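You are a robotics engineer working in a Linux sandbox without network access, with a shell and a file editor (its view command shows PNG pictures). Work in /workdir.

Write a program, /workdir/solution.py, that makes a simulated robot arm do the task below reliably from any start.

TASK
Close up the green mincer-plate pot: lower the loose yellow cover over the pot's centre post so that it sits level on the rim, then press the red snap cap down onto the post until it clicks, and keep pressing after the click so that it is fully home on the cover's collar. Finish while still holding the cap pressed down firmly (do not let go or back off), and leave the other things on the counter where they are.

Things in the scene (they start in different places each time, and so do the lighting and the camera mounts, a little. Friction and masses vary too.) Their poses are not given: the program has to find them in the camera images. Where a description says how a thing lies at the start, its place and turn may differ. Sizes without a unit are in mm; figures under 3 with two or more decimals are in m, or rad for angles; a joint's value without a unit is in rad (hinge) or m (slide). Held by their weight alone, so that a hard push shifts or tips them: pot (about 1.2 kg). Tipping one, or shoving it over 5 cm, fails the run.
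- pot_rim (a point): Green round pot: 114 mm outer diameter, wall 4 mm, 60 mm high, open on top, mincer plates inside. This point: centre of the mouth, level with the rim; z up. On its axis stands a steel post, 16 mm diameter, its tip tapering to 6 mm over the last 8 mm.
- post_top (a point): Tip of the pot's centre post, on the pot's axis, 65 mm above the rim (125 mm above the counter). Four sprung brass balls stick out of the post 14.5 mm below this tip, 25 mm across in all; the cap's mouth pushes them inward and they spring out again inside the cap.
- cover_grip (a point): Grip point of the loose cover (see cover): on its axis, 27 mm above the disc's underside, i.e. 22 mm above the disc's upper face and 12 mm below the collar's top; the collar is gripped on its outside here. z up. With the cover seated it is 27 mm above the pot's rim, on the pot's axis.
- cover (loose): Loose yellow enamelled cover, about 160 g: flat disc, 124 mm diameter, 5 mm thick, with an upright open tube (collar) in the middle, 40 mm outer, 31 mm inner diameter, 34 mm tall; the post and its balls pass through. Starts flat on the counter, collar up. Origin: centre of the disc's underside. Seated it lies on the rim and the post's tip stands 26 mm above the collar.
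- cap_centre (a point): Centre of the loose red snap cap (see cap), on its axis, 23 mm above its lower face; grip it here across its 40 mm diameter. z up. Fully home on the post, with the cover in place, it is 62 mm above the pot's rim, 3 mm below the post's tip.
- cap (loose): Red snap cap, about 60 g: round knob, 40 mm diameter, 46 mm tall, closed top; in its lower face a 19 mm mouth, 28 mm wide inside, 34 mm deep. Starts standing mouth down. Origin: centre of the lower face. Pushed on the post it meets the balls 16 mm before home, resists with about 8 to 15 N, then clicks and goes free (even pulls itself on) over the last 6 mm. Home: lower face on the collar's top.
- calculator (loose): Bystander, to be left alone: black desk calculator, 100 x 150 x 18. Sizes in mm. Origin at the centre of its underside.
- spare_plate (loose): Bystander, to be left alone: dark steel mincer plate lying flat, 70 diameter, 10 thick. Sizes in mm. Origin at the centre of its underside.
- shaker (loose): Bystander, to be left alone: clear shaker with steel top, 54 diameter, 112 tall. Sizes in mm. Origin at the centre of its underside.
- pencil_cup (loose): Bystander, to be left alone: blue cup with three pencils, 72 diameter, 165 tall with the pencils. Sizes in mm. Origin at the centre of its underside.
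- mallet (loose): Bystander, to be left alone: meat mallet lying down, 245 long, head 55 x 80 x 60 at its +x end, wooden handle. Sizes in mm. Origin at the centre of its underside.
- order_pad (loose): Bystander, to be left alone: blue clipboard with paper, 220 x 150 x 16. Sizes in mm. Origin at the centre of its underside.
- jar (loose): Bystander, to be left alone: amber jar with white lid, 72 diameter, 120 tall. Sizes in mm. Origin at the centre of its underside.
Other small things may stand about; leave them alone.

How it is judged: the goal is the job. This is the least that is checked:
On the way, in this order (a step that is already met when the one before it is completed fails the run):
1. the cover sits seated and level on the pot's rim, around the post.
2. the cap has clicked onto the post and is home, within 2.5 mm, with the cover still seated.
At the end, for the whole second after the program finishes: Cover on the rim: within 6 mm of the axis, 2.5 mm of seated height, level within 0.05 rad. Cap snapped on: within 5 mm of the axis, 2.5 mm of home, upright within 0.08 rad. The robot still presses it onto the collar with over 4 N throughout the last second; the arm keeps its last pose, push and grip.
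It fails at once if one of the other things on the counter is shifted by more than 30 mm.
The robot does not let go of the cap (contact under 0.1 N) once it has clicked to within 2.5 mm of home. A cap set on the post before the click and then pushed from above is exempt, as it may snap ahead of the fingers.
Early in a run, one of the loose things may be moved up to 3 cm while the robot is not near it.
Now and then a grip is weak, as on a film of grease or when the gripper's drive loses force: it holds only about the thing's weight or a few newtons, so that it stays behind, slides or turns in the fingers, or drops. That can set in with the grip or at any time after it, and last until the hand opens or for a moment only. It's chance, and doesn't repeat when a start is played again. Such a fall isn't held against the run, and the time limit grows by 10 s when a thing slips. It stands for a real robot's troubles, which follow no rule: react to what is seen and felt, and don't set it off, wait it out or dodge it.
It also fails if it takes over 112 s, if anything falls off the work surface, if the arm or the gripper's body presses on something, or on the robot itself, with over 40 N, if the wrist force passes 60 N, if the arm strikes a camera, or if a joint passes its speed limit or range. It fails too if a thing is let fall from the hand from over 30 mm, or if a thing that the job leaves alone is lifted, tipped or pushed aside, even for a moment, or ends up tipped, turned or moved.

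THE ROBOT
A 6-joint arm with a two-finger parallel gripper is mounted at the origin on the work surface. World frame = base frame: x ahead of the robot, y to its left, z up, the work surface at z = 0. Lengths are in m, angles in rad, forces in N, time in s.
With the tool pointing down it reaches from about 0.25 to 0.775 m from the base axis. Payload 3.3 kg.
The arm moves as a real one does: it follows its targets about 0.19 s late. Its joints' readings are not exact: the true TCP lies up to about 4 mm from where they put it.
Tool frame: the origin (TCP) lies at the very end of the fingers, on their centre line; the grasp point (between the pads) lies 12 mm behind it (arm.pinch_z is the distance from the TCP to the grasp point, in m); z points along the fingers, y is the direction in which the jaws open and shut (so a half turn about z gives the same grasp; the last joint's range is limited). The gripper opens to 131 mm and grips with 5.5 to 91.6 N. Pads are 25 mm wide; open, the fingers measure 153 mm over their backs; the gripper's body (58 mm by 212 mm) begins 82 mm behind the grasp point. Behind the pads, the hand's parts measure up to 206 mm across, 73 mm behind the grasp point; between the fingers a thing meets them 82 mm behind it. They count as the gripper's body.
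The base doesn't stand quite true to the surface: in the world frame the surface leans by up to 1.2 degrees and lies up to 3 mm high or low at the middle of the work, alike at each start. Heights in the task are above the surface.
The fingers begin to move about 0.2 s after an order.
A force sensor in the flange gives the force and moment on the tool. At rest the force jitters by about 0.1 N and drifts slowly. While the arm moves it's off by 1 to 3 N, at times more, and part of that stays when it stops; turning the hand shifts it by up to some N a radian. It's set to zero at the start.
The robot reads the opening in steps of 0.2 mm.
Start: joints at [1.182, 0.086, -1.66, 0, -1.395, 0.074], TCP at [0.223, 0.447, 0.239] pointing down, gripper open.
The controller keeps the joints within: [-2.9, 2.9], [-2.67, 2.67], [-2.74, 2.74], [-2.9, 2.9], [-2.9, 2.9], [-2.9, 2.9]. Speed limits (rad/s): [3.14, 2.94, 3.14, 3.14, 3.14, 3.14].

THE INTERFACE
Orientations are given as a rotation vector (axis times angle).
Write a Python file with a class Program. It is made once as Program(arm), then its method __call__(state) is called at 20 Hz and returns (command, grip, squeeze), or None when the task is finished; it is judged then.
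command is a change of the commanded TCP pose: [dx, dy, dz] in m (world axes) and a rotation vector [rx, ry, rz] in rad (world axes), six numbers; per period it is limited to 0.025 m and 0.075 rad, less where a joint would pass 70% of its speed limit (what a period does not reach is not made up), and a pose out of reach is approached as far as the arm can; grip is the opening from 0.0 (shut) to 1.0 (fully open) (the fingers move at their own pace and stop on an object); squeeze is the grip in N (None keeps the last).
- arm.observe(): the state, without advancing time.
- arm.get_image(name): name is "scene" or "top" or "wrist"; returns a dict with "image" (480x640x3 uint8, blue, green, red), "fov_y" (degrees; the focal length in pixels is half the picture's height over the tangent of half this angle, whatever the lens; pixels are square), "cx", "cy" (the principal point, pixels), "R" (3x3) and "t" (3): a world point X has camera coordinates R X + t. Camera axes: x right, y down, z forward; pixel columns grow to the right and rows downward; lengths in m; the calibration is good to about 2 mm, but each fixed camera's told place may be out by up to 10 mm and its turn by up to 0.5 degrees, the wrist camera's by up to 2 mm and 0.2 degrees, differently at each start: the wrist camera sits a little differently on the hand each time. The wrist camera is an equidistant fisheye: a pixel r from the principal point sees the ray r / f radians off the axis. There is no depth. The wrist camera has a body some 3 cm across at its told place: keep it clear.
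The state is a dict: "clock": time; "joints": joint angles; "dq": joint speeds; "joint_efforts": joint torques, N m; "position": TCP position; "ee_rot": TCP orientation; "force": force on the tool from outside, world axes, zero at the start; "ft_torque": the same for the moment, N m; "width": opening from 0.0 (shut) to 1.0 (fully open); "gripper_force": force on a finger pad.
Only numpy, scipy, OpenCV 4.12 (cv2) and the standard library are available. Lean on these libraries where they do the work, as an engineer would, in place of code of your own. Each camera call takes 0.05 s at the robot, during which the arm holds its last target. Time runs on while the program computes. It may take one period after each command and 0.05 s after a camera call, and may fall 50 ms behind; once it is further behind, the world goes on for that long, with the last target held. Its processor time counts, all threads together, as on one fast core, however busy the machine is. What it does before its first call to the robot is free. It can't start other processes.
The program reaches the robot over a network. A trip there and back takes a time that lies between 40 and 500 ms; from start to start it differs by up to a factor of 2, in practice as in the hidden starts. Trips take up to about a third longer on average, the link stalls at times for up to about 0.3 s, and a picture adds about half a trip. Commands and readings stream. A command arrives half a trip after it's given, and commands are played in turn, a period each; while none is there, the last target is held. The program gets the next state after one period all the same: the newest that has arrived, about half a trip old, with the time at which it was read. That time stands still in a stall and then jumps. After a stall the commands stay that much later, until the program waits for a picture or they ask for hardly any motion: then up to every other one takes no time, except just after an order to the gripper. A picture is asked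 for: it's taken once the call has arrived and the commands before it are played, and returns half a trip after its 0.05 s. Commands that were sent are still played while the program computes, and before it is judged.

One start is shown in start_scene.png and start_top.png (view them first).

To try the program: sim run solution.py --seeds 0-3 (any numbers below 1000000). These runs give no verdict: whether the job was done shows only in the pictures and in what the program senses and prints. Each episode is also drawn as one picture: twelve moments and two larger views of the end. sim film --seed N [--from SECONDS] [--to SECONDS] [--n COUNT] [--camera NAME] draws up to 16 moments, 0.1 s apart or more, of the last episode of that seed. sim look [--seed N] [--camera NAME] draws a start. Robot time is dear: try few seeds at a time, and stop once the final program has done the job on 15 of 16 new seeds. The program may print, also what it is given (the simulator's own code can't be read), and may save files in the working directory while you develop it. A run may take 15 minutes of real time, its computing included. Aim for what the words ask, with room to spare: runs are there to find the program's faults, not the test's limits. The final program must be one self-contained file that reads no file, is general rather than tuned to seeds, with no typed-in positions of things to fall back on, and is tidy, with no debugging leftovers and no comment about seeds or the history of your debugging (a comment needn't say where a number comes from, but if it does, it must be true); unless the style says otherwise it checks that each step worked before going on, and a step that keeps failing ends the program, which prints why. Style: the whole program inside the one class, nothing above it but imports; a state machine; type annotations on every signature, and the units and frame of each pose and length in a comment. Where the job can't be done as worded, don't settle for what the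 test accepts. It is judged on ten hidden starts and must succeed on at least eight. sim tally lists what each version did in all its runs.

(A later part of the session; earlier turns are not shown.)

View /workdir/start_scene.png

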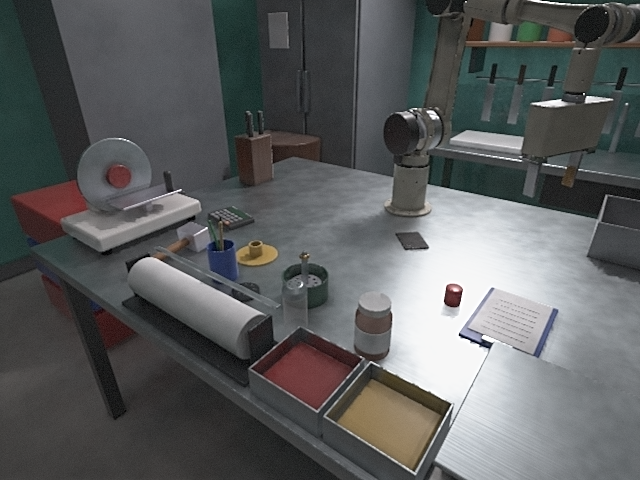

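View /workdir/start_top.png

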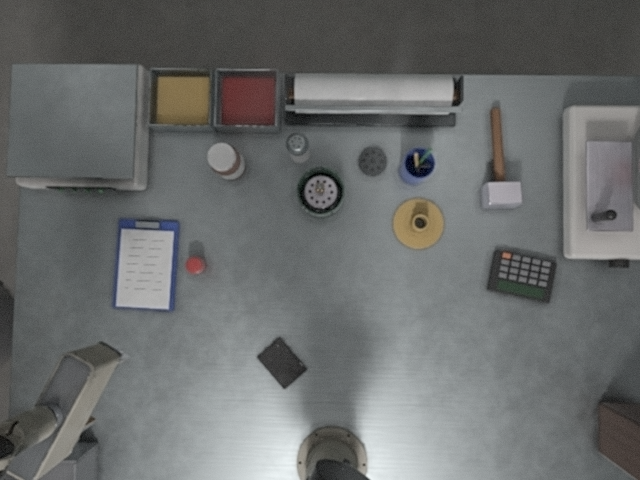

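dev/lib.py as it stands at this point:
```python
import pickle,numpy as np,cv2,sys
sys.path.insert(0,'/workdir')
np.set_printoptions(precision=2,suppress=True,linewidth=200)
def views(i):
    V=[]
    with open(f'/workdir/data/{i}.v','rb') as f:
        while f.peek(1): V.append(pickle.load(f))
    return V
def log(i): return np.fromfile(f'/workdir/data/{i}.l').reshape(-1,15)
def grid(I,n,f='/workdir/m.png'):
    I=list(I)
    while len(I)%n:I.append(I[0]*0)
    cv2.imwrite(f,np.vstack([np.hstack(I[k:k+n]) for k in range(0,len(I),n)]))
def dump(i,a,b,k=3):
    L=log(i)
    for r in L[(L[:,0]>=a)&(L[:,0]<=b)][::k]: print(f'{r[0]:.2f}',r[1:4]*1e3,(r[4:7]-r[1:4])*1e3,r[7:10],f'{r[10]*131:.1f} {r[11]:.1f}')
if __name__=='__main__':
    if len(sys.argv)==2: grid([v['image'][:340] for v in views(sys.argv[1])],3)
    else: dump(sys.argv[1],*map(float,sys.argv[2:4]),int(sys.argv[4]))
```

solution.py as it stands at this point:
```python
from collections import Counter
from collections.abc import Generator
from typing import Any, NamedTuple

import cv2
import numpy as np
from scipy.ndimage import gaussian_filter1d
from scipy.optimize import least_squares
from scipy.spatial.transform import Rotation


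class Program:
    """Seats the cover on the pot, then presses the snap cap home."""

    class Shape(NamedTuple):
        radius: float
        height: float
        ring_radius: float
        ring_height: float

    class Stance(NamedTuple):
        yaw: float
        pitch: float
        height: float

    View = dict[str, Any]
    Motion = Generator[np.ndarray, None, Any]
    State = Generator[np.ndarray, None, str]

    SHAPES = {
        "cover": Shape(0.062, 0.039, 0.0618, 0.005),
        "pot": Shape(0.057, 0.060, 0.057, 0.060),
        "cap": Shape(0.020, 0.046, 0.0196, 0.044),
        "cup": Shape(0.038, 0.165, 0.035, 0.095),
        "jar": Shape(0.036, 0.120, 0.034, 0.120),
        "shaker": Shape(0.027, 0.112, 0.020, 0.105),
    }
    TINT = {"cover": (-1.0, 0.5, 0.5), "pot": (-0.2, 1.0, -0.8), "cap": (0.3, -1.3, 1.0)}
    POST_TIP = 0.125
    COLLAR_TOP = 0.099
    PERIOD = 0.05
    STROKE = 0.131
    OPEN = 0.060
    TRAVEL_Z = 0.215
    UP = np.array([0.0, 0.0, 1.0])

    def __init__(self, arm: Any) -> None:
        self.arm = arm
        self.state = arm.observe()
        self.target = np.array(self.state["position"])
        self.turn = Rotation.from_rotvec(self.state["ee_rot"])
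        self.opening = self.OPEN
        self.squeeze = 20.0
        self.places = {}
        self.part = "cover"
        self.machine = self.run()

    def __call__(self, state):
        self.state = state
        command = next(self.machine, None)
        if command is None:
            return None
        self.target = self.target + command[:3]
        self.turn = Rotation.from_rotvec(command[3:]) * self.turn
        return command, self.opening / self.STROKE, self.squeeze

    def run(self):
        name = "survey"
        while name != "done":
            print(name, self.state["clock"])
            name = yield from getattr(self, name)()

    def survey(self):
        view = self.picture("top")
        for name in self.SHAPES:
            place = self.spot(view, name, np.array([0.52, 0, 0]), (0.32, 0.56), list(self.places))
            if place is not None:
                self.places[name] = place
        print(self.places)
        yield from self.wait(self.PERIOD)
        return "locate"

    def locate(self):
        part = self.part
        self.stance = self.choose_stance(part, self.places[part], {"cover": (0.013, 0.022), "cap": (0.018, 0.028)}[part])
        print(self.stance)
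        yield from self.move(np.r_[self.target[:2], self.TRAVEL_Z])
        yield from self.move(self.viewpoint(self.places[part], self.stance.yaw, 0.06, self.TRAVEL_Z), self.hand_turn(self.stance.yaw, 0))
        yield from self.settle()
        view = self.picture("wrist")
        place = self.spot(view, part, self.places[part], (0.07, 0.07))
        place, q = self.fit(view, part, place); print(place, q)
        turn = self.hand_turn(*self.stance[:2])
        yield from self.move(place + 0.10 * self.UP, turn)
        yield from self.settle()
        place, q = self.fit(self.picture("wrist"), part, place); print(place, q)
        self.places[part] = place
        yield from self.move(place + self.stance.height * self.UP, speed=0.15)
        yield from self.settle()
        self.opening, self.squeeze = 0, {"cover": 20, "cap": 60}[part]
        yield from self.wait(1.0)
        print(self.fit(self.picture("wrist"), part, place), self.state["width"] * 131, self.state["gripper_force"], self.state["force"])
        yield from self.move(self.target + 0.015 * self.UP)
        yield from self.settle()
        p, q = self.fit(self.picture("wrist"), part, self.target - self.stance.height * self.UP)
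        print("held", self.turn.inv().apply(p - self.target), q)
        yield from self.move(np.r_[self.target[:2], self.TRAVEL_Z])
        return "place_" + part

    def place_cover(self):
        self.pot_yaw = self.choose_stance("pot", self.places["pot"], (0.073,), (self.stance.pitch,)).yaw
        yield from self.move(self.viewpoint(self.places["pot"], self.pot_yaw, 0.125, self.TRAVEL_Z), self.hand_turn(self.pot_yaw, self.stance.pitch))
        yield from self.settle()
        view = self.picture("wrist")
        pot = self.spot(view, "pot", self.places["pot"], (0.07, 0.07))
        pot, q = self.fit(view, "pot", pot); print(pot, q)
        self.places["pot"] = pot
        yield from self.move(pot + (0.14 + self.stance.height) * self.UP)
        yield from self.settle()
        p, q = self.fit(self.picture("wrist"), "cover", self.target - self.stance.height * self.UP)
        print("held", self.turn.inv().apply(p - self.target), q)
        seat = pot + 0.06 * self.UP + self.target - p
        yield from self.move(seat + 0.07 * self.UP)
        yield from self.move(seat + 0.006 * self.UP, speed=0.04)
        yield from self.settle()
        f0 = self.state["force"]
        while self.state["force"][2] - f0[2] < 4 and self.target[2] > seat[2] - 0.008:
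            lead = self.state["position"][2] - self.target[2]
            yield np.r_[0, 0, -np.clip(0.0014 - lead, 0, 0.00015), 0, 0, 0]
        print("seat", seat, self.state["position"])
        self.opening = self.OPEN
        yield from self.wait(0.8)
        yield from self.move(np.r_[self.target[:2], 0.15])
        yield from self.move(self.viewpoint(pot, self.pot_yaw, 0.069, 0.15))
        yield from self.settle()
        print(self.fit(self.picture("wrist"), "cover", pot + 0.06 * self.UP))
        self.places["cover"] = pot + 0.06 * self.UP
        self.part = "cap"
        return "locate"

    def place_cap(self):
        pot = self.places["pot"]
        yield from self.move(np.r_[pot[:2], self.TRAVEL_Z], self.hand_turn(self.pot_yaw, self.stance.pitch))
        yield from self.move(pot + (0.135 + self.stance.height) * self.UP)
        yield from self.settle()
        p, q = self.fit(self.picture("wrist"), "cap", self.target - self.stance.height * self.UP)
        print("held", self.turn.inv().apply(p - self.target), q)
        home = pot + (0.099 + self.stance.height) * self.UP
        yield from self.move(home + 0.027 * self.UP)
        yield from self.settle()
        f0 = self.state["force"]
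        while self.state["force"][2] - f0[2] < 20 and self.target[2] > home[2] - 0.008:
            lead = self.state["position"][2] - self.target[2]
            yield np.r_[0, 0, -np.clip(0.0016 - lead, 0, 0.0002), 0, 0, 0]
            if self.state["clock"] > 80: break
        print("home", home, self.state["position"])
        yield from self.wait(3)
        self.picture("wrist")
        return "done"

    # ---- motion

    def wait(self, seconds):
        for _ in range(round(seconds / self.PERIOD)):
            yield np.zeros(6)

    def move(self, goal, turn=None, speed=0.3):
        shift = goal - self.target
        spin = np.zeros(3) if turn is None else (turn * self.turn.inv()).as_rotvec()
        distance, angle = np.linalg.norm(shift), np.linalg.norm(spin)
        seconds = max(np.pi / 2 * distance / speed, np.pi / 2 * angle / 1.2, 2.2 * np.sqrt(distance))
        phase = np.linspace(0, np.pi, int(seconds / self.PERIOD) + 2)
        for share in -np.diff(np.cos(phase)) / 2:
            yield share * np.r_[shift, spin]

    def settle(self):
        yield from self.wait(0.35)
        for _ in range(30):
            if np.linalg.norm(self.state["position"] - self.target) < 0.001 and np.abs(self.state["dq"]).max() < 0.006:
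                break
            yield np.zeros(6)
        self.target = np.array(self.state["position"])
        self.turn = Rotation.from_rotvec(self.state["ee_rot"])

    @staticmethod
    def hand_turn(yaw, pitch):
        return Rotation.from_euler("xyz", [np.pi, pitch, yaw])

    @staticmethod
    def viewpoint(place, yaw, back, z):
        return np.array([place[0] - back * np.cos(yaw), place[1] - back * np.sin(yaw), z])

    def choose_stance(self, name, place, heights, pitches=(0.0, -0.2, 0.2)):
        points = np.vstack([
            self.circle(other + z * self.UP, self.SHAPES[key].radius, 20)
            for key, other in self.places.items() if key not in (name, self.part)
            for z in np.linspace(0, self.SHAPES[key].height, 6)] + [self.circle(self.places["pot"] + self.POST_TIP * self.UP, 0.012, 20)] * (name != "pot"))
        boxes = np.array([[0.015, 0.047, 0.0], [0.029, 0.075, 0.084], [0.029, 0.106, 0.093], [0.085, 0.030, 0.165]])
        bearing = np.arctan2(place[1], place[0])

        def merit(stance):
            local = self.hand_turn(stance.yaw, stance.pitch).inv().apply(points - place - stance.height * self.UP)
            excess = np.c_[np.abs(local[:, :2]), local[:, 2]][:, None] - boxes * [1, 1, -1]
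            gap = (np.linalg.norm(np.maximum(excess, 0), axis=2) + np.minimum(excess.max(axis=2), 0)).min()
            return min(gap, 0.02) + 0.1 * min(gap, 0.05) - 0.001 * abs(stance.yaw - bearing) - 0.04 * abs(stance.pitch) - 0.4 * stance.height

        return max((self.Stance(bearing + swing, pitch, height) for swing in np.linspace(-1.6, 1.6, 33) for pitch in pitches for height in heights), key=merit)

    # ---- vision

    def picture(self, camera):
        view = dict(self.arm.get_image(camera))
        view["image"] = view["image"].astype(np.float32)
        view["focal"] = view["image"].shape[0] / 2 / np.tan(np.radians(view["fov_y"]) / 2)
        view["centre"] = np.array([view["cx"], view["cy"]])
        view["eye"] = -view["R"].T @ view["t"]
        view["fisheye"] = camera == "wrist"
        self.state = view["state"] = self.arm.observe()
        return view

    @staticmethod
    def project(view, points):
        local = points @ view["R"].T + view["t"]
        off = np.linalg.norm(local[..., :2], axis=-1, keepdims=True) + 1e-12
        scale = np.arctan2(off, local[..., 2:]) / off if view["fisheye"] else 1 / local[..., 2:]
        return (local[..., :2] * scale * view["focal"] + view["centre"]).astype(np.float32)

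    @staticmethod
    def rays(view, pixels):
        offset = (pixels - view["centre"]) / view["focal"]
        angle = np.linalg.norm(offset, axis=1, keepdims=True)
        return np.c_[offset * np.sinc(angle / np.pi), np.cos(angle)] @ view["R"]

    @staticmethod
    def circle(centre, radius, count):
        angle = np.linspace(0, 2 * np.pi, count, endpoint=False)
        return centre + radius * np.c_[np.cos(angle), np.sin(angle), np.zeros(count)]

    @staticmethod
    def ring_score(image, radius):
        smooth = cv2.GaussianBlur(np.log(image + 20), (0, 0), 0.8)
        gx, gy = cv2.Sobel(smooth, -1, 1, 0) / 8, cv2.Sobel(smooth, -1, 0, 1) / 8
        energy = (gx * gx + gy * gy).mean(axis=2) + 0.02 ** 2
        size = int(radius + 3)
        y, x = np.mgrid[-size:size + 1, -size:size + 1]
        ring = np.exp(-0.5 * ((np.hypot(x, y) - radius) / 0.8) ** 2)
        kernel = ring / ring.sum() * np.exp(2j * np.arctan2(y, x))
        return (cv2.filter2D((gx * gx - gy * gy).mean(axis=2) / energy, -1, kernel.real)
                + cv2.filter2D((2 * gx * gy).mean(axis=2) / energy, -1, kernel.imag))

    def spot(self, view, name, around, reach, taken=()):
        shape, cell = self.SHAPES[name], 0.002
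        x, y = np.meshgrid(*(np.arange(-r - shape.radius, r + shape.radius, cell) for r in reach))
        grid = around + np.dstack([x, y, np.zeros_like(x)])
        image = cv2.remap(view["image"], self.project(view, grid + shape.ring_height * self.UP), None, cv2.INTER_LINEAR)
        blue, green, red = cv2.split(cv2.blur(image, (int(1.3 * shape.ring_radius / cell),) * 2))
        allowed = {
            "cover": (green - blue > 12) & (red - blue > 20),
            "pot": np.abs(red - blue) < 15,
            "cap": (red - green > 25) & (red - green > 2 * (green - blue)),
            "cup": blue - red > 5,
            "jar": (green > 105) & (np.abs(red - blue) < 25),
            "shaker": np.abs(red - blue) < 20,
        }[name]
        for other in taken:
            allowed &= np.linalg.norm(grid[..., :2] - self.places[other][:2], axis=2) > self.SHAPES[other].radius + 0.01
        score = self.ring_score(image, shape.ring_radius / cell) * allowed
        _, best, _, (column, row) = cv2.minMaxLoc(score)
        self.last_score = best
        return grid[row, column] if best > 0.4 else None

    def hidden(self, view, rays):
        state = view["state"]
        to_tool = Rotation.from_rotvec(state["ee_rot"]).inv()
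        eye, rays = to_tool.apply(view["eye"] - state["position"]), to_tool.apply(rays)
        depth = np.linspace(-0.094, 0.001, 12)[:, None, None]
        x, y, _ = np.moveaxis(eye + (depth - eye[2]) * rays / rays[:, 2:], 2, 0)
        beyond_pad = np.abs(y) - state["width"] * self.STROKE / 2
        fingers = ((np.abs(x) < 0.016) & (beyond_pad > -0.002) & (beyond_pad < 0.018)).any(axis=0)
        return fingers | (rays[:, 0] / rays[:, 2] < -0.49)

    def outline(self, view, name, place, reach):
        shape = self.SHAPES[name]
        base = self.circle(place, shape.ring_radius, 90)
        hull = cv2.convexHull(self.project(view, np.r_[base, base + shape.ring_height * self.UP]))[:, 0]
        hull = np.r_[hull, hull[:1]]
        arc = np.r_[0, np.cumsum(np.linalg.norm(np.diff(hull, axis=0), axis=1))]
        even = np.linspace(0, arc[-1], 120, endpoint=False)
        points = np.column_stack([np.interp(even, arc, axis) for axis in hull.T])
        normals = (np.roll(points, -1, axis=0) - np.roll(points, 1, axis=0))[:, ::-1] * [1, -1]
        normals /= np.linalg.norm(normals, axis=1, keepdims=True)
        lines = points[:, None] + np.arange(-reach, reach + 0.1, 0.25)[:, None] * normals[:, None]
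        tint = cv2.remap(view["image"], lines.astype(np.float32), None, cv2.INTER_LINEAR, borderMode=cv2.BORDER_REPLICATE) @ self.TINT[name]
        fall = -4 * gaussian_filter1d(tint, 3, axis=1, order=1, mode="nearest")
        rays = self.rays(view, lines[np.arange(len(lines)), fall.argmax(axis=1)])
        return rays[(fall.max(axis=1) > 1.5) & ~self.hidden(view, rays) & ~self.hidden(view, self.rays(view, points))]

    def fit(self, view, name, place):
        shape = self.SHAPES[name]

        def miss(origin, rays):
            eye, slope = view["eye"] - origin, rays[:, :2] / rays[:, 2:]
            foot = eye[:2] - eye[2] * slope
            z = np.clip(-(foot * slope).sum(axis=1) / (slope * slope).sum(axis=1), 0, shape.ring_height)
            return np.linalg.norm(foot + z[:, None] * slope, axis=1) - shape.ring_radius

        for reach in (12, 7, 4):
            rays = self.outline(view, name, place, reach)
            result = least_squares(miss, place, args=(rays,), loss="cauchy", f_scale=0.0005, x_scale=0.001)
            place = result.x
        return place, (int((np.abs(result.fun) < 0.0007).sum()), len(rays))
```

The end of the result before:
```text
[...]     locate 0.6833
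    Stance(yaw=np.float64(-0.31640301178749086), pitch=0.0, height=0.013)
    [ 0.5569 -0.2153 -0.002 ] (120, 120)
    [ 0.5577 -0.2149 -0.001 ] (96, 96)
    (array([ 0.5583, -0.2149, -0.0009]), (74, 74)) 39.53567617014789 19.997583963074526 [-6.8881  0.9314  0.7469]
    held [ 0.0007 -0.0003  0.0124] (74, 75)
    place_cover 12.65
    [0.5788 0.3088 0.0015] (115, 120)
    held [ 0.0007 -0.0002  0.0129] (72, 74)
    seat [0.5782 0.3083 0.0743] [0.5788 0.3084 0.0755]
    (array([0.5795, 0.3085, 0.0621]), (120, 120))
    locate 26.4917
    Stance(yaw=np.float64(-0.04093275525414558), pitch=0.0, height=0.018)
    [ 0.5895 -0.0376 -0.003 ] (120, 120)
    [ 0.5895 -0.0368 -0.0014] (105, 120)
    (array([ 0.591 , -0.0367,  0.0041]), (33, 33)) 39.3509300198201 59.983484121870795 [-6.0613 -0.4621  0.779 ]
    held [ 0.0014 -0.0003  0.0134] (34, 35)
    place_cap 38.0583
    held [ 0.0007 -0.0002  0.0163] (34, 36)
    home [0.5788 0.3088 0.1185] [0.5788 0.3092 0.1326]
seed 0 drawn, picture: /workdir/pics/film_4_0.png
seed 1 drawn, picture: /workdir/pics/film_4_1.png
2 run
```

```bash
cd /workdir; python3 dev/lib.py 8315790191; python3 dev/lib.py 8315790191 8 12 3; python3 dev/lib.py 8315790191 19 27 4;  python3 dev/lib.py 8315790191 45 84 12; cp m.png m0.png; python3 dev/lib.py 8315790271
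```

View /workdir/m0.png

```text
8.00 [653.1  168.36  46.97] [ -0.37   1.03 -31.94] [ 5.04 -5.99  0.26] 60.0 0.0
8.18 [652.79 168.28  27.31] [ -0.06   1.12 -12.27] [ 5.15 -5.35 -0.3 ] 60.0 0.0
8.33 [652.62 168.23  17.49] [ 0.11  1.17 -2.46] [ 5.93 -7.21  0.58] 60.0 0.0
8.49 [653.15 168.39  15.67] [-0.42  1.   -0.63] [ 6.03 -6.    0.16] 60.0 0.0
8.62 [653.36 168.45  15.56] [-0.62  0.94 -0.52] [ 5.86 -6.3   0.09] 60.0 0.0
8.78 [653.08 168.81  15.14] [-0.35  0.58 -0.1 ] [ 6.47 -5.79 -0.06] 60.0 0.0
8.94 [652.87 169.18  14.89] [ 0.11 -0.23  0.13] [ 5.89 -5.96 -0.03] 60.0 0.0
9.09 [652.8  169.31  14.83] [ 0.18 -0.36  0.19] [ 5.5  -6.1   0.19] 60.0 0.0
9.22 [652.78 169.33  14.79] [ 0.21 -0.38  0.23] [ 5.62 -6.34  0.02] 60.0 0.0
9.38 [652.77 169.33  14.78] [ 0.22 -0.38  0.24] [ 5.89 -5.96  0.04] 49.0 0.0
9.53 [652.78 169.35  14.77] [ 0.2  -0.4   0.25] [ 6.02 -6.48  0.01] 39.2 20.0
9.62 [652.77 169.35  14.77] [ 0.22 -0.4   0.25] [ 5.94 -6.3   0.36] 39.2 20.0
9.82 [652.78 169.36  14.77] [ 0.2  -0.4   1.25] [ 5.9  -6.37  0.1 ] 39.2 20.0
10.40 [652.77 169.36  14.76] [ 0.21 -0.4  11.51] [ 5.83 -6.43  0.2 ] 39.2 20.0
10.57 [652.78 169.35  14.77] [ 0.2  -0.4  15.25] [ 5.76 -6.59  0.18] 39.2 20.0
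10.72 [652.77 169.35  14.77] [ 0.21 -0.4  15.25] [ 5.9  -6.46  0.32] 39.2 20.0
10.87 [649.75 168.39  18.57] [ 3.23  0.57 11.45] [ 4.63 -6.39 -2.28] 39.2 20.0
10.99 [651.11 168.82  25.23] [1.88 0.13 4.78] [ 6.25 -5.86 -2.29] 39.2 20.0
11.16 [652.39 169.24  28.7 ] [ 0.59 -0.29  1.32] [ 5.08 -5.99 -2.52] 39.2 20.0
11.28 [652.36 169.22  28.96] [ 0.62 -0.27  1.06] [ 4.84 -6.24 -2.74] 39.2 20.0
11.93 [652.69 169.47  29.72] [-0.2  -0.21  4.07] [ 5.74 -5.95 -2.61] 39.2 20.0
19.01 [ 456.1  -302.12  151.16] [ 0.38  1.62 -6.71] [  6.05 -10.5   -1.79] 39.2 20.0
19.23 [ 456.08 -302.15  151.13] [  0.57   2.38 -10.54] [  6.38 -10.45  -1.36] 39.2 20.0
19.39 [ 457.9  -303.2   150.07] [ -1.24   3.43 -11.4 ] [  5.61 -10.22  -1.62] 39.2 20.0
19.58 [ 456.52 -302.41  143.06] [ 0.13  2.64 -8.11] [ 6.76 -9.15 -1.92] 39.2 20.0
19.80 [ 456.53 -301.05  140.08] [  0.13   1.28 -10.43] [ 5.76 -9.59 -1.06] 39.2 20.0
20.00 [ 456.82 -300.13  136.95] [ -0.17   0.36 -13.85] [ 5.99 -9.47 -1.18] 39.2 20.0
20.22 [ 456.79 -299.85  131.79] [ -0.14   0.08 -16.11] [  5.21 -10.24  -1.27] 39.2 20.0
20.43 [ 456.78 -299.81  125.47] [ -0.12   0.04 -17.62] [  6.49 -10.05  -1.76] 39.2 20.0
20.62 [ 456.76 -299.8   118.36] [ -0.11   0.03 -18.29] [ 6.41 -9.99 -2.2 ] 39.2 20.0
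20.82 [ 456.73 -299.78  110.78] [ -0.07   0.01 -17.95] [  5.25 -10.27  -1.05] 39.2 20.0
20.98 [ 456.78 -299.81  105.39] [ -0.12   0.04 -18.84] [  6.24 -10.03  -1.69] 39.2 20.0
21.19 [ 456.74 -299.79   97.26] [ -0.08   0.02 -15.64] [ 6.13 -9.79 -0.59] 39.2 20.0
21.41 [ 456.75 -299.8    89.87] [ -0.09   0.03 -11.54] [ 6.13 -8.82 -0.99] 39.2 20.0
21.62 [ 456.73 -299.8    84.  ] [-0.07  0.02 -7.11] [ 5.89 -9.68 -1.96] 39.2 20.0
21.82 [ 456.73 -299.79   79.75] [-0.07  0.02 -2.92] [ 6.69 -9.45 -1.48] 39.2 20.0
21.99 [ 456.73 -299.8    77.7 ] [-0.08  0.02 -0.87] [ 5.6  -9.73 -1.09] 39.2 20.0
22.15 [ 456.75 -299.81   76.93] [ 0.   0.  -0.3] [ 5.52 -9.55 -1.53] 39.2 20.0
22.42 [ 456.78 -299.82   76.76] [-0.03  0.01 -0.73] [ 5.66 -9.54 -1.33] 39.2 20.0
22.56 [ 456.77 -299.82   76.72] [-0.01  0.01 -1.29] [ 5.81 -9.72 -1.43] 39.2 20.0
22.82 [ 456.77 -299.81   76.3 ] [-0.02  0.   -1.4 ] [ 6.15 -9.03 -1.71] 39.2 20.0
23.02 [ 456.74 -299.81   75.69] [ 0.01 -0.01 -1.39] [ 5.72 -9.69 -0.97] 39.2 20.0
23.16 [ 456.75 -299.81   75.25] [ 0.   -0.   -1.38] [ 5.64 -9.87 -1.26] 39.2 20.0
23.41 [ 456.73 -299.81   74.32] [ 0.02 -0.   -1.05] [ 5.6  -9.69 -1.37] 39.2 20.0
23.61 [ 456.75 -299.8    73.82] [ 0.   -0.01 -1.15] [ 5.85 -9.95 -1.6 ] 39.2 20.0
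23.81 [ 456.74 -299.81   73.29] [ 0.01  0.   -1.22] [  5.76 -10.03  -1.42] 39.2 20.0
24.02 [ 456.74 -299.8    72.64] [ 0.01 -0.01 -1.17] [ 5.75 -9.73 -2.06] 39.2 20.0
24.06 [ 456.75 -299.82   72.55] [ 0.   0.  -1.4] [  5.81 -10.03  -2.37] 39.2 20.0
24.43 [ 456.66 -299.92   71.6 ] [ 0.09  0.1  -0.9 ] [  6.31 -10.54  -1.25] 39.2 20.0
24.62 [ 456.72 -299.96   71.43] [ 0.03  0.15 -1.33] [ 6.19 -9.9  -1.32] 39.2 20.0
24.79 [ 456.7  -299.94   71.01] [ 0.05  0.12 -1.4 ] [  5.39 -10.01  -0.85] 39.2 20.0
25.01 [ 456.84 -300.02   70.91] [-0.09  0.21 -1.38] [ 4.33 -9.52  5.64] 39.2 20.0
25.19 [ 457.03 -300.14   70.87] [-0.27  0.33 -1.34] [ 3.66 -8.74 10.39] 39.2 20.0
25.42 [ 457.18 -300.28   70.86] [-0.43  0.46 -1.32] [ 3.55 -7.91 13.35] 39.2 20.0
25.61 [ 456.67 -299.97   69.06] [0.08 0.16 0.47] [  5.98 -10.18  -0.09] 58.9 0.0
25.78 [ 456.62 -299.95   68.96] [0.13 0.14 5.18] [ 5.97 -9.88  0.44] 60.0 0.0
25.99 [ 456.62 -299.96   68.96] [ 0.13  0.14 35.95] [  5.81 -10.14   0.34] 60.0 0.0
26.21 [ 456.62 -299.95   68.96] [ 0.13  0.14 70.92] [  5.84 -10.13   0.48] 60.0 0.0
26.42 [ 453.22 -298.03   76.21] [ 2.54 -1.17 73.79] [  5.71 -10.77  -1.91] 60.0 0.0
26.59 [ 456.16 -299.69  107.58] [-21.03  13.14  42.42] [  4.83 -10.1    0.65] 60.0 0.0
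26.82 [ 457.1  -300.22  140.78] [-50.14  30.94   9.22] [  4.58 -10.5    0.86] 60.0 0.0
26.92 [ 456.34 -299.78  146.57] [-57.92  35.74   3.43] [ 5.92 -9.66 -1.47] 60.0 0.0
45.03 [ 456.24 -301.54  141.68] [-0.04  0.03 -1.35] [ 5.77 -9.77 -0.24] 39.4 60.0
45.56 [ 456.1  -301.45  139.99] [ 0.09 -0.05 -1.55] [  5.5  -10.57  -0.84] 39.4 60.0
46.24 [ 456.14 -301.47  138.05] [ 0.06 -0.04 -1.56] [  5.6  -10.18  -0.37] 39.4 60.0
46.81 [ 456.13 -301.47  136.07] [ 0.06 -0.03 -1.6 ] [ 5.87 -9.99 -0.31] 39.4 60.0
47.42 [ 456.13 -301.47  134.  ] [ 0.06 -0.03 -1.6 ] [ 5.79 -9.69 -0.18] 39.4 60.0
48.03 [ 456.16 -301.61  131.9 ] [ 0.03  0.1  -1.59] [ 7.23 -9.31 -0.07] 39.4 60.0
48.58 [ 456.53 -301.82  130.7 ] [-0.34  0.32 -1.6 ] [ 6.83 -8.55  6.51] 39.4 60.0
49.25 [ 456.78 -301.91  129.84] [-0.59  0.41 -1.6 ] [ 7.39 -5.93  9.58] 39.4 60.0
49.85 [ 456.92 -301.98  129.57] [-0.73  0.48 -1.6 ] [ 7.71 -4.99 11.88] 39.4 60.0
50.40 [ 457.01 -302.02  129.47] [-0.81  0.52 -1.6 ] [ 7.94 -4.68 12.59] 39.4 60.0
51.04 [ 457.03 -302.03  129.45] [-0.84  0.53 -1.62] [ 7.78 -4.53 12.72] 39.4 60.0
51.64 [ 457.02 -302.03  129.44] [-0.83  0.52 -1.6 ] [ 7.79 -4.56 13.2 ] 39.4 60.0
52.25 [ 457.02 -302.03  129.44] [-0.83  0.53 -1.61] [ 7.63 -4.63 12.86] 39.4 60.0
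52.84 [ 457.03 -302.03  129.44] [-0.84  0.53 -1.61] [ 7.62 -4.44 12.84] 39.4 60.0
53.42 [ 457.03 -302.03  129.44] [-0.84  0.52 -1.61] [ 7.57 -4.43 12.79] 39.4 60.0
54.05 [ 457.03 -302.03  129.45] [-0.83  0.53 -1.62] [ 7.68 -4.62 12.76] 39.4 60.0
54.63 [ 457.03 -302.03  129.43] [-0.84  0.52 -1.6 ] [ 7.63 -4.54 12.91] 39.4 60.0
55.24 [ 457.03 -302.04  129.45] [-0.83  0.53 -1.62] [ 7.68 -4.35 12.87] 39.4 60.0
55.84 [ 457.02 -302.03  129.44] [-0.83  0.52 -1.61] [ 7.89 -4.54 12.93] 39.4 60.0
56.42 [ 457.03 -302.03  129.45] [-0.84  0.52 -1.62] [ 7.49 -4.6  13.  ] 39.4 60.0
57.04 [ 457.03 -302.04  129.45] [-0.84  0.53 -1.62] [ 7.56 -4.56 12.75] 39.4 60.0
57.65 [ 457.02 -302.03  129.44] [-0.83  0.53 -1.61] [ 7.77 -4.54 12.91] 39.4 60.0
58.24 [ 457.03 -302.03  129.44] [-0.83  0.53 -1.61] [ 7.63 -4.66 12.79] 39.4 60.0
58.84 [ 457.03 -302.03  129.43] [-0.84  0.53 -1.61] [ 7.62 -4.37 12.71] 39.4 60.0
59.44 [ 457.04 -302.03  129.44] [-0.84  0.52 -1.62] [ 7.66 -4.46 13.  ] 39.4 60.0
60.03 [ 457.03 -302.04  129.45] [-0.84  0.53 -1.62] [ 7.68 -4.39 12.91] 39.4 60.0
60.62 [ 457.03 -302.04  129.45] [-0.84  0.53 -1.62] [ 7.83 -4.4  12.83] 39.4 60.0
61.22 [ 457.03 -302.04  129.44] [-0.84  0.53 -1.61] [ 7.71 -4.46 12.85] 39.4 60.0
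61.82 [ 457.03 -302.03  129.44] [-0.83  0.53 -1.62] [ 7.74 -4.51 12.85] 39.4 60.0
62.43 [ 457.02 -302.03  129.44] [-0.83  0.53 -1.61] [ 7.6  -4.62 12.87] 39.4 60.0
63.03 [ 457.03 -302.03  129.44] [-0.83  0.52 -1.61] [ 7.71 -4.52 12.85] 39.4 60.0
63.65 [ 457.02 -302.03  129.44] [-0.82  0.52 -1.61] [ 7.85 -4.57 12.83] 39.4 60.0
64.24 [ 457.02 -302.03  129.44] [-0.83  0.53 -1.61] [ 7.59 -4.5  12.95] 39.4 60.0
64.85 [ 457.03 -302.04  129.45] [-0.83  0.54 -1.62] [ 7.8  -4.59 13.  ] 39.4 60.0
65.40 [ 457.03 -302.03  129.44] [-0.84  0.52 -1.62] [ 7.78 -4.58 13.01] 39.4 60.0
66.02 [ 457.04 -302.03  129.44] [-0.84  0.52 -1.61] [ 7.76 -4.66 13.13] 39.4 60.0
66.64 [ 457.03 -302.04  129.44] [-0.83  0.53 -1.61] [ 7.83 -4.77 13.05] 39.4 60.0
67.25 [ 457.02 -302.03  129.43] [-0.82  0.52 -1.61] [ 7.95 -4.79 13.05] 39.4 60.0
67.83 [ 457.03 -302.03  129.45] [-0.83  0.53 -1.62] [ 7.94 -4.76 13.07] 39.4 60.0
68.43 [ 457.03 -302.03  129.44] [-0.84  0.53 -1.62] [ 7.95 -4.64 13.07] 39.4 60.0
69.05 [ 457.02 -302.04  129.43] [-0.83  0.53 -1.61] [ 7.85 -4.68 13.08] 39.4 60.0
69.64 [ 457.04 -302.04  129.45] [-0.84  0.54 -1.63] [ 7.63 -4.61 12.93] 39.4 60.0
70.24 [ 457.03 -302.04  129.44] [-0.83  0.53 -1.62] [ 7.84 -4.79 12.97] 39.4 60.0
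70.83 [ 457.02 -302.03  129.43] [-0.83  0.52 -1.6 ] [ 7.81 -4.58 12.93] 39.4 60.0
71.41 [ 457.02 -302.02  129.44] [-0.83  0.52 -1.61] [ 7.86 -4.74 12.86] 39.4 60.0
72.05 [ 457.03 -302.02  129.44] [-0.84  0.52 -1.62] [ 7.77 -4.77 13.12] 39.4 60.0
72.64 [ 457.03 -302.03  129.44] [-0.84  0.53 -1.62] [ 7.83 -4.79 13.18] 39.4 60.0
73.24 [ 457.03 -302.03  129.44] [-0.83  0.53 -1.62] [ 8.04 -4.6  12.9 ] 39.4 60.0
73.83 [ 457.02 -302.03  129.45] [-0.83  0.53 -1.63] [ 7.98 -4.67 12.91] 39.4 60.0
74.38 [ 457.03 -302.04  129.44] [-0.83  0.53 -1.62] [ 7.81 -4.89 13.09] 39.4 60.0
75.04 [ 457.02 -302.02  129.44] [-0.83  0.52 -1.62] [ 7.66 -4.77 12.92] 39.4 60.0
75.64 [ 457.03 -302.04  129.44] [-0.84  0.53 -1.62] [ 7.78 -4.66 13.04] 39.4 60.0
76.24 [ 457.03 -302.03  129.44] [-0.83  0.53 -1.62] [ 7.81 -4.5  12.93] 39.4 60.0
76.83 [ 457.03 -302.03  129.44] [-0.84  0.52 -1.62] [ 7.74 -4.67 13.14] 39.4 60.0
77.42 [ 457.03 -302.03  129.44] [-0.83  0.52 -1.62] [ 7.7  -4.59 13.05] 39.4 60.0
78.02 [ 457.03 -302.03  129.45] [-0.84  0.53 -1.63] [ 7.78 -4.79 13.05] 39.4 60.0
78.64 [ 457.04 -302.04  129.45] [-0.84  0.54 -1.63] [ 7.61 -4.6  12.93] 39.4 60.0
79.23 [ 457.02 -302.03  129.43] [-0.83  0.53 -1.61] [ 7.59 -4.48 13.  ] 39.4 60.0
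79.85 [ 457.04 -302.03  129.45] [-0.84  0.52 -1.63] [ 7.7  -4.63 13.1 ] 39.4 60.0
80.44 [ 457.03 -302.03  129.44] [-0.83  0.52 -1.62] [ 7.84 -4.48 12.98] 39.4 60.0
81.03 [ 457.03 -302.04  129.44] [-0.83  0.53 -1.62] [ 7.74 -4.67 12.83] 39.4 60.0
81.63 [ 457.03 -302.03  129.44] [-0.83  0.53 -1.62] [ 7.49 -4.6  13.03] 39.4 60.0
82.24 [ 457.03 -302.03  129.44] [-0.83  0.52 -1.62] [ 7.72 -4.55 12.97] 39.4 60.0
82.78 [ 457.03 -302.03  129.45] [-0.83  0.53 -1.63] [ 7.58 -4.65 12.96] 39.4 60.0
```

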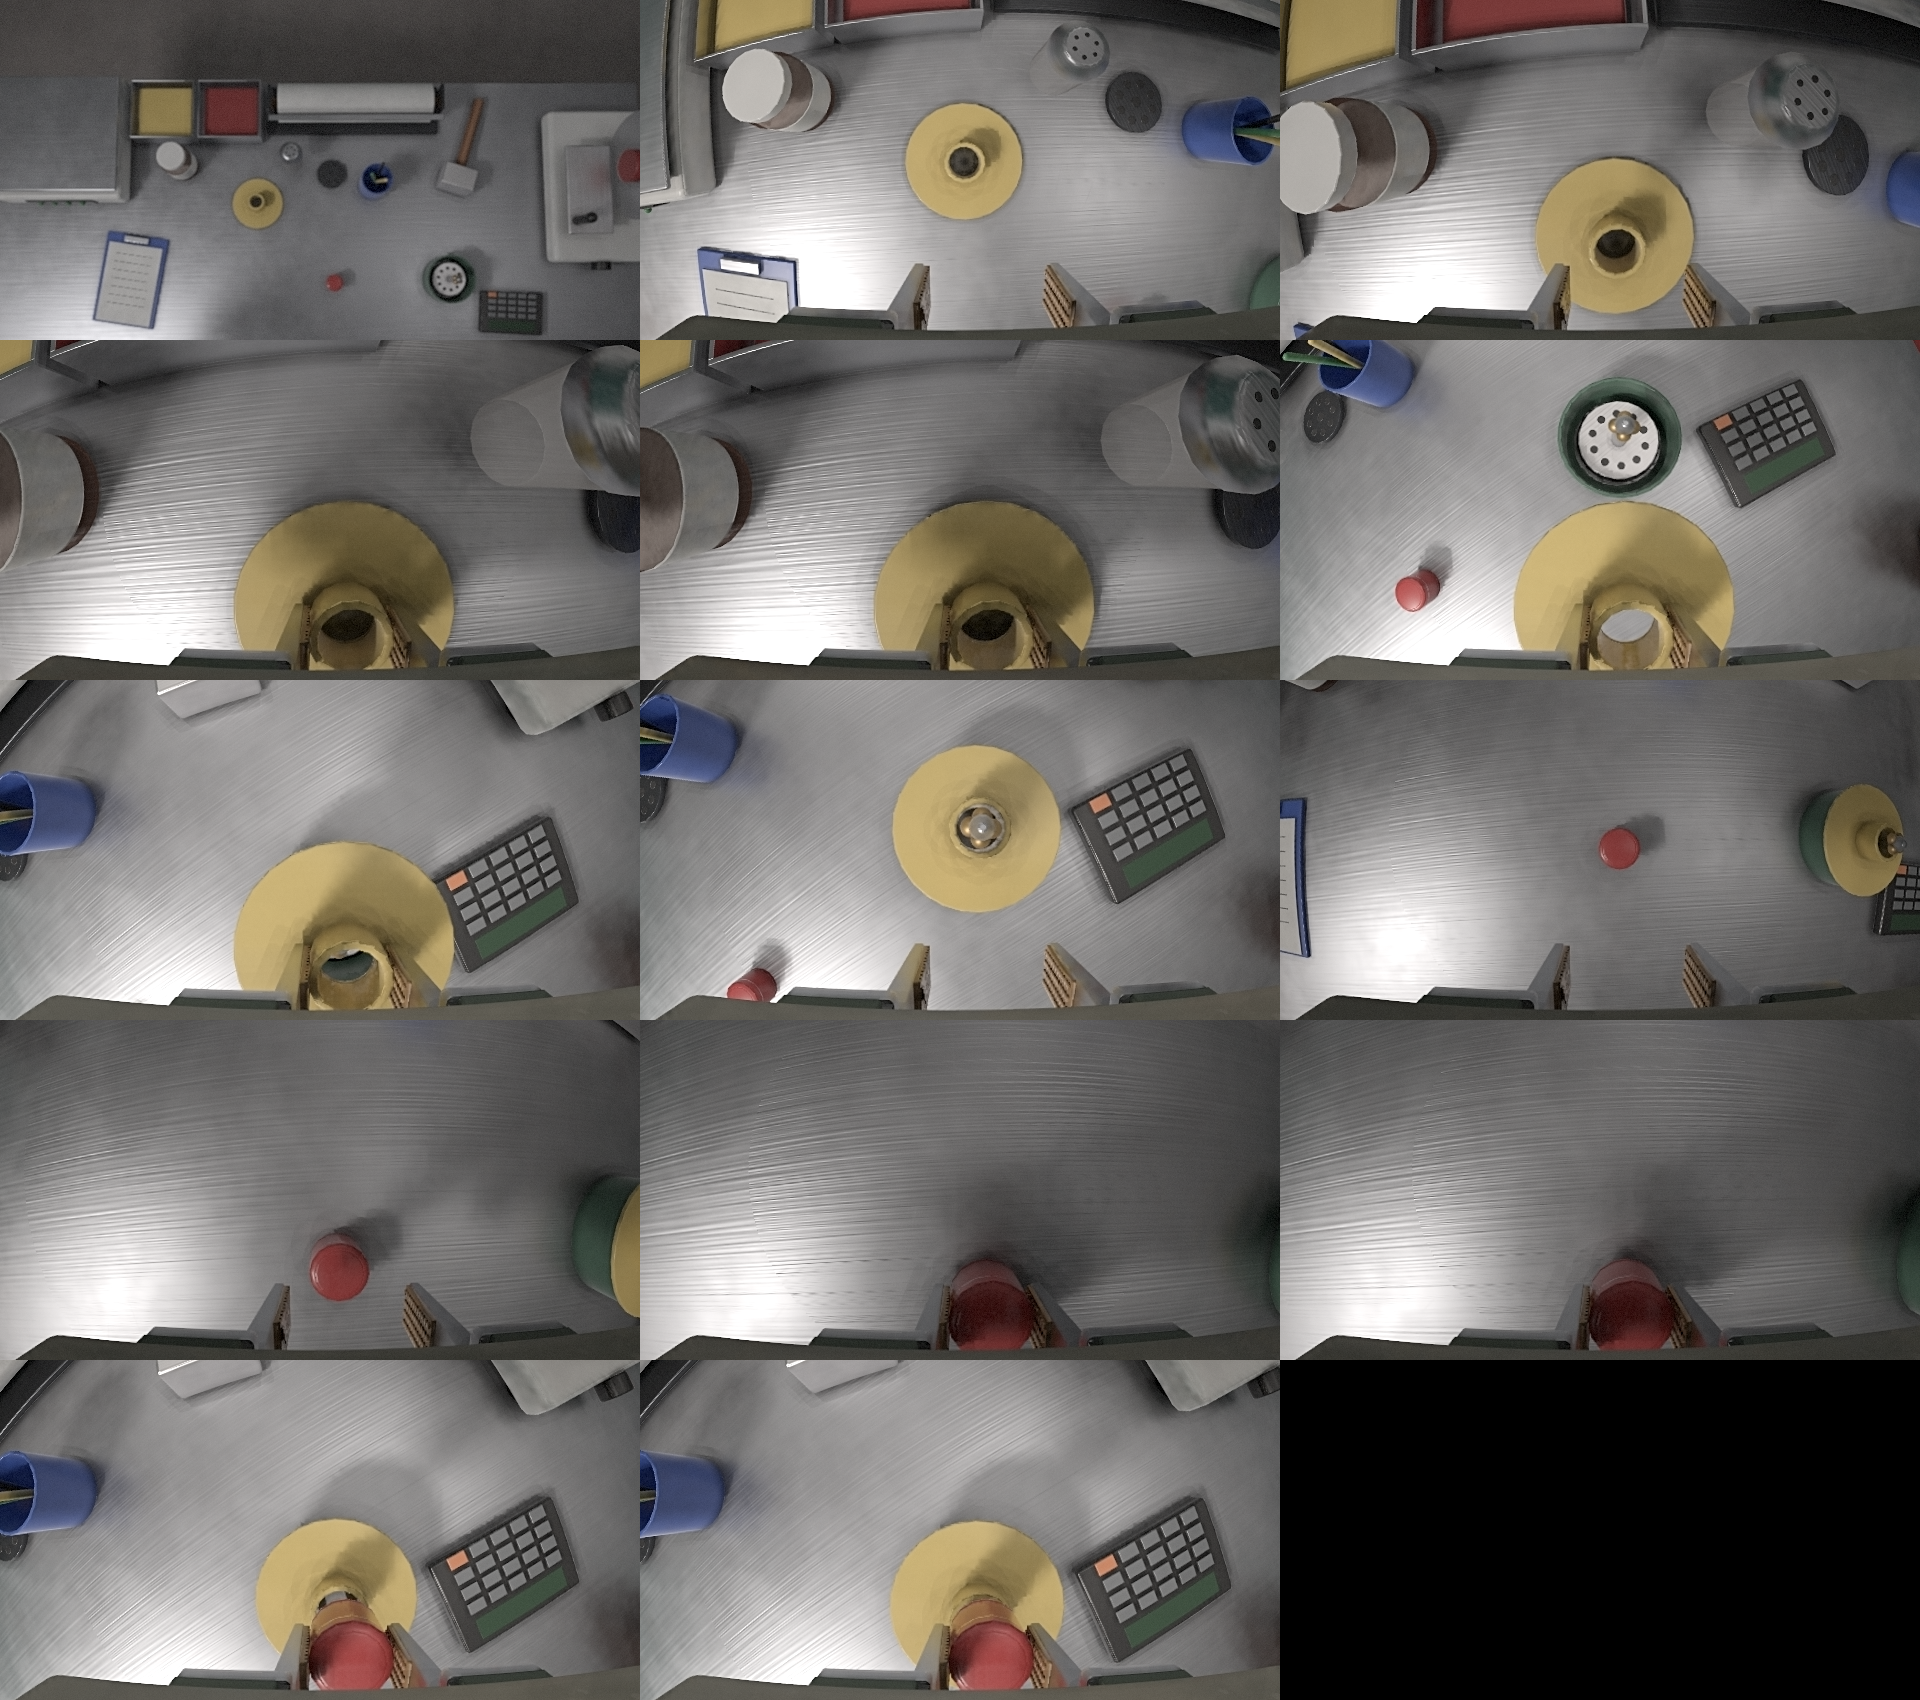

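```bash
cd /workdir; cat > dev/t1.py <<'E'
from lib import *
import re
src=open('/workdir/solution.py').read()
src=src.replace("np.r_[base, base + shape.ring_height * self.UP]","base + shape.ring_height * self.UP").replace("axis=1), 0, shape.ring_height)","axis=1), shape.ring_height, shape.ring_height)")
exec(src)
P=Program.__new__(Program);O=[]
for i in (8315790191,8315790271):
    V=views(i)
    for k,v in enumerate(V):
        v['image']=v['image'].astype(np.float32);s=v['state']
        if k==7:
            pot=v['places']['pot'];x,y=np.meshgrid(*[np.arange(-.025,.025,.0005)]*2);g=pot+np.dstack([x,y,x*0+.115])
            im=cv2.remap(v['image'],P.project(v,g),None,1)
            for r in(15,16,17):
                sc=P.ring_score(im,r);_,b,_,(c,r_)=cv2.minMaxLoc(sc);print('post',r,b,(g[r_,c]-pot)*1e3)
            O.append(cv2.resize(cv2.circle(im,(c,r_),1,(0,0,255)),(400,400)))
        if k<8:continue
        c=V[-1]['places']['cap'] if k<10 else s['position']-[0,0,.018]
        p,q=P.fit(v,'cap',c);print(k,p*1e3,Rotation.from_rotvec(s['ee_rot']).inv().apply(p-s['position'])*1e3,q)
        e=P.project(v,v['eye']+P.outline(v,'cap',p,4));m=P.project(v,p+[0,0,.04]);im=cv2.resize(cv2.getRectSubPix(v['image'],(133,133),tuple(map(float,m))),(400,400))
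        for a in e:cv2.circle(im,tuple(((a-m+66.5)*3).astype(int)),1,(255,255,0))
        O.append(im)
grid(O,4)
E
python3 dev/t1.py
```

View /workdir/m.png

```text
post 15 0.6585953831672668 [  0.5  -1.5 115. ]
post 16 0.5689986944198608 [  0.5  -1.5 115. ]
post 17 0.5575013160705566 [  6.    1.5 115. ]
8 [447.84 -31.19  -1.2 ] [ 50.05   5.98 216.55] (120, 120)
9 [448.57 -30.96   0.83] [ 1.22  0.06 95.95] (119, 120)
10 [448.65 -32.54  -3.47] [ 0.33  1.36 20.91] (28, 31)
11 [498.55 -26.16 171.62] [  49.73   -7.67 -139.26] (2, 2)
12 [ 455.88 -302.97  133.31] [ 0.28  1.84 18.14] (41, 42)
13 [ 456.51 -303.69  112.11] [ 0.4   1.67 17.34] (39, 39)
post 15 0.6495329141616821 [  1.   -0.5 115. ]
post 16 0.6862384080886841 [  1.   0. 115.]
post 17 0.5464956760406494 [  0.5   0.  115. ]
8 [589.6  -37.29  -1.21] [ 64.28  13.17 216.4 ] (120, 120)
9 [590.15 -36.77   0.32] [ 0.31 -0.97 96.82] (120, 120)
10 [593.74 -35.92   9.72] [ 4.25 -1.16  6.45] (30, 30)
11 [638.99 -29.14 170.47] [  49.29   -9.8  -139.34] (2, 2)
12 [579.1  308.83 134.17] [ 0.22 -0.06 20.64] (33, 36)
13 [580.57 310.38 117.41] [ 2.03 -0.38 15.2 ] (34, 35)
[ WARN:0@0.467] global loadsave.cpp:1063 imwrite_ Unsupported depth image for selected encoder is fallbacked to CV_8U.
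```

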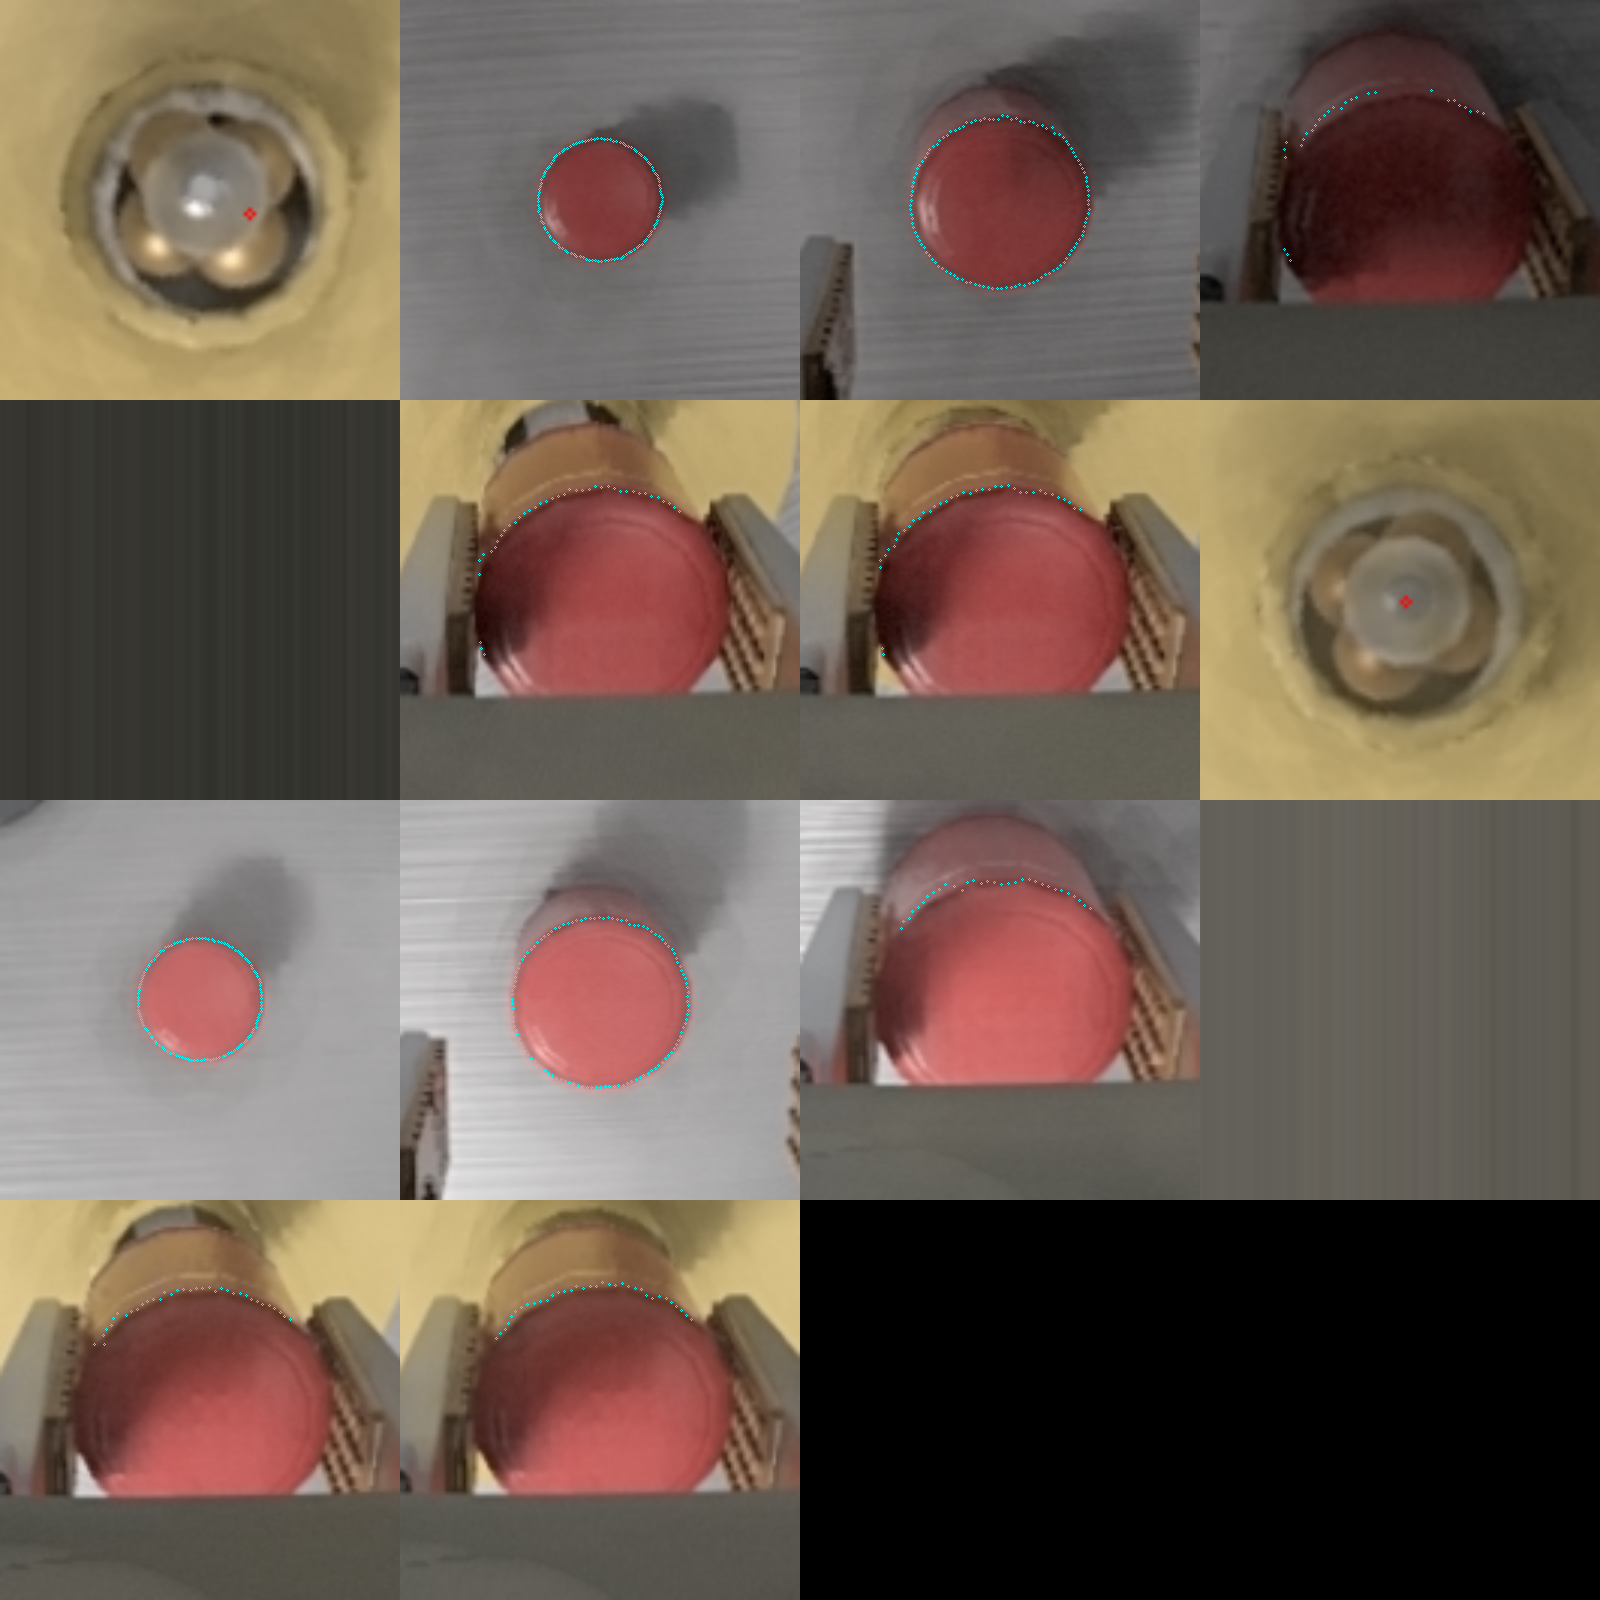

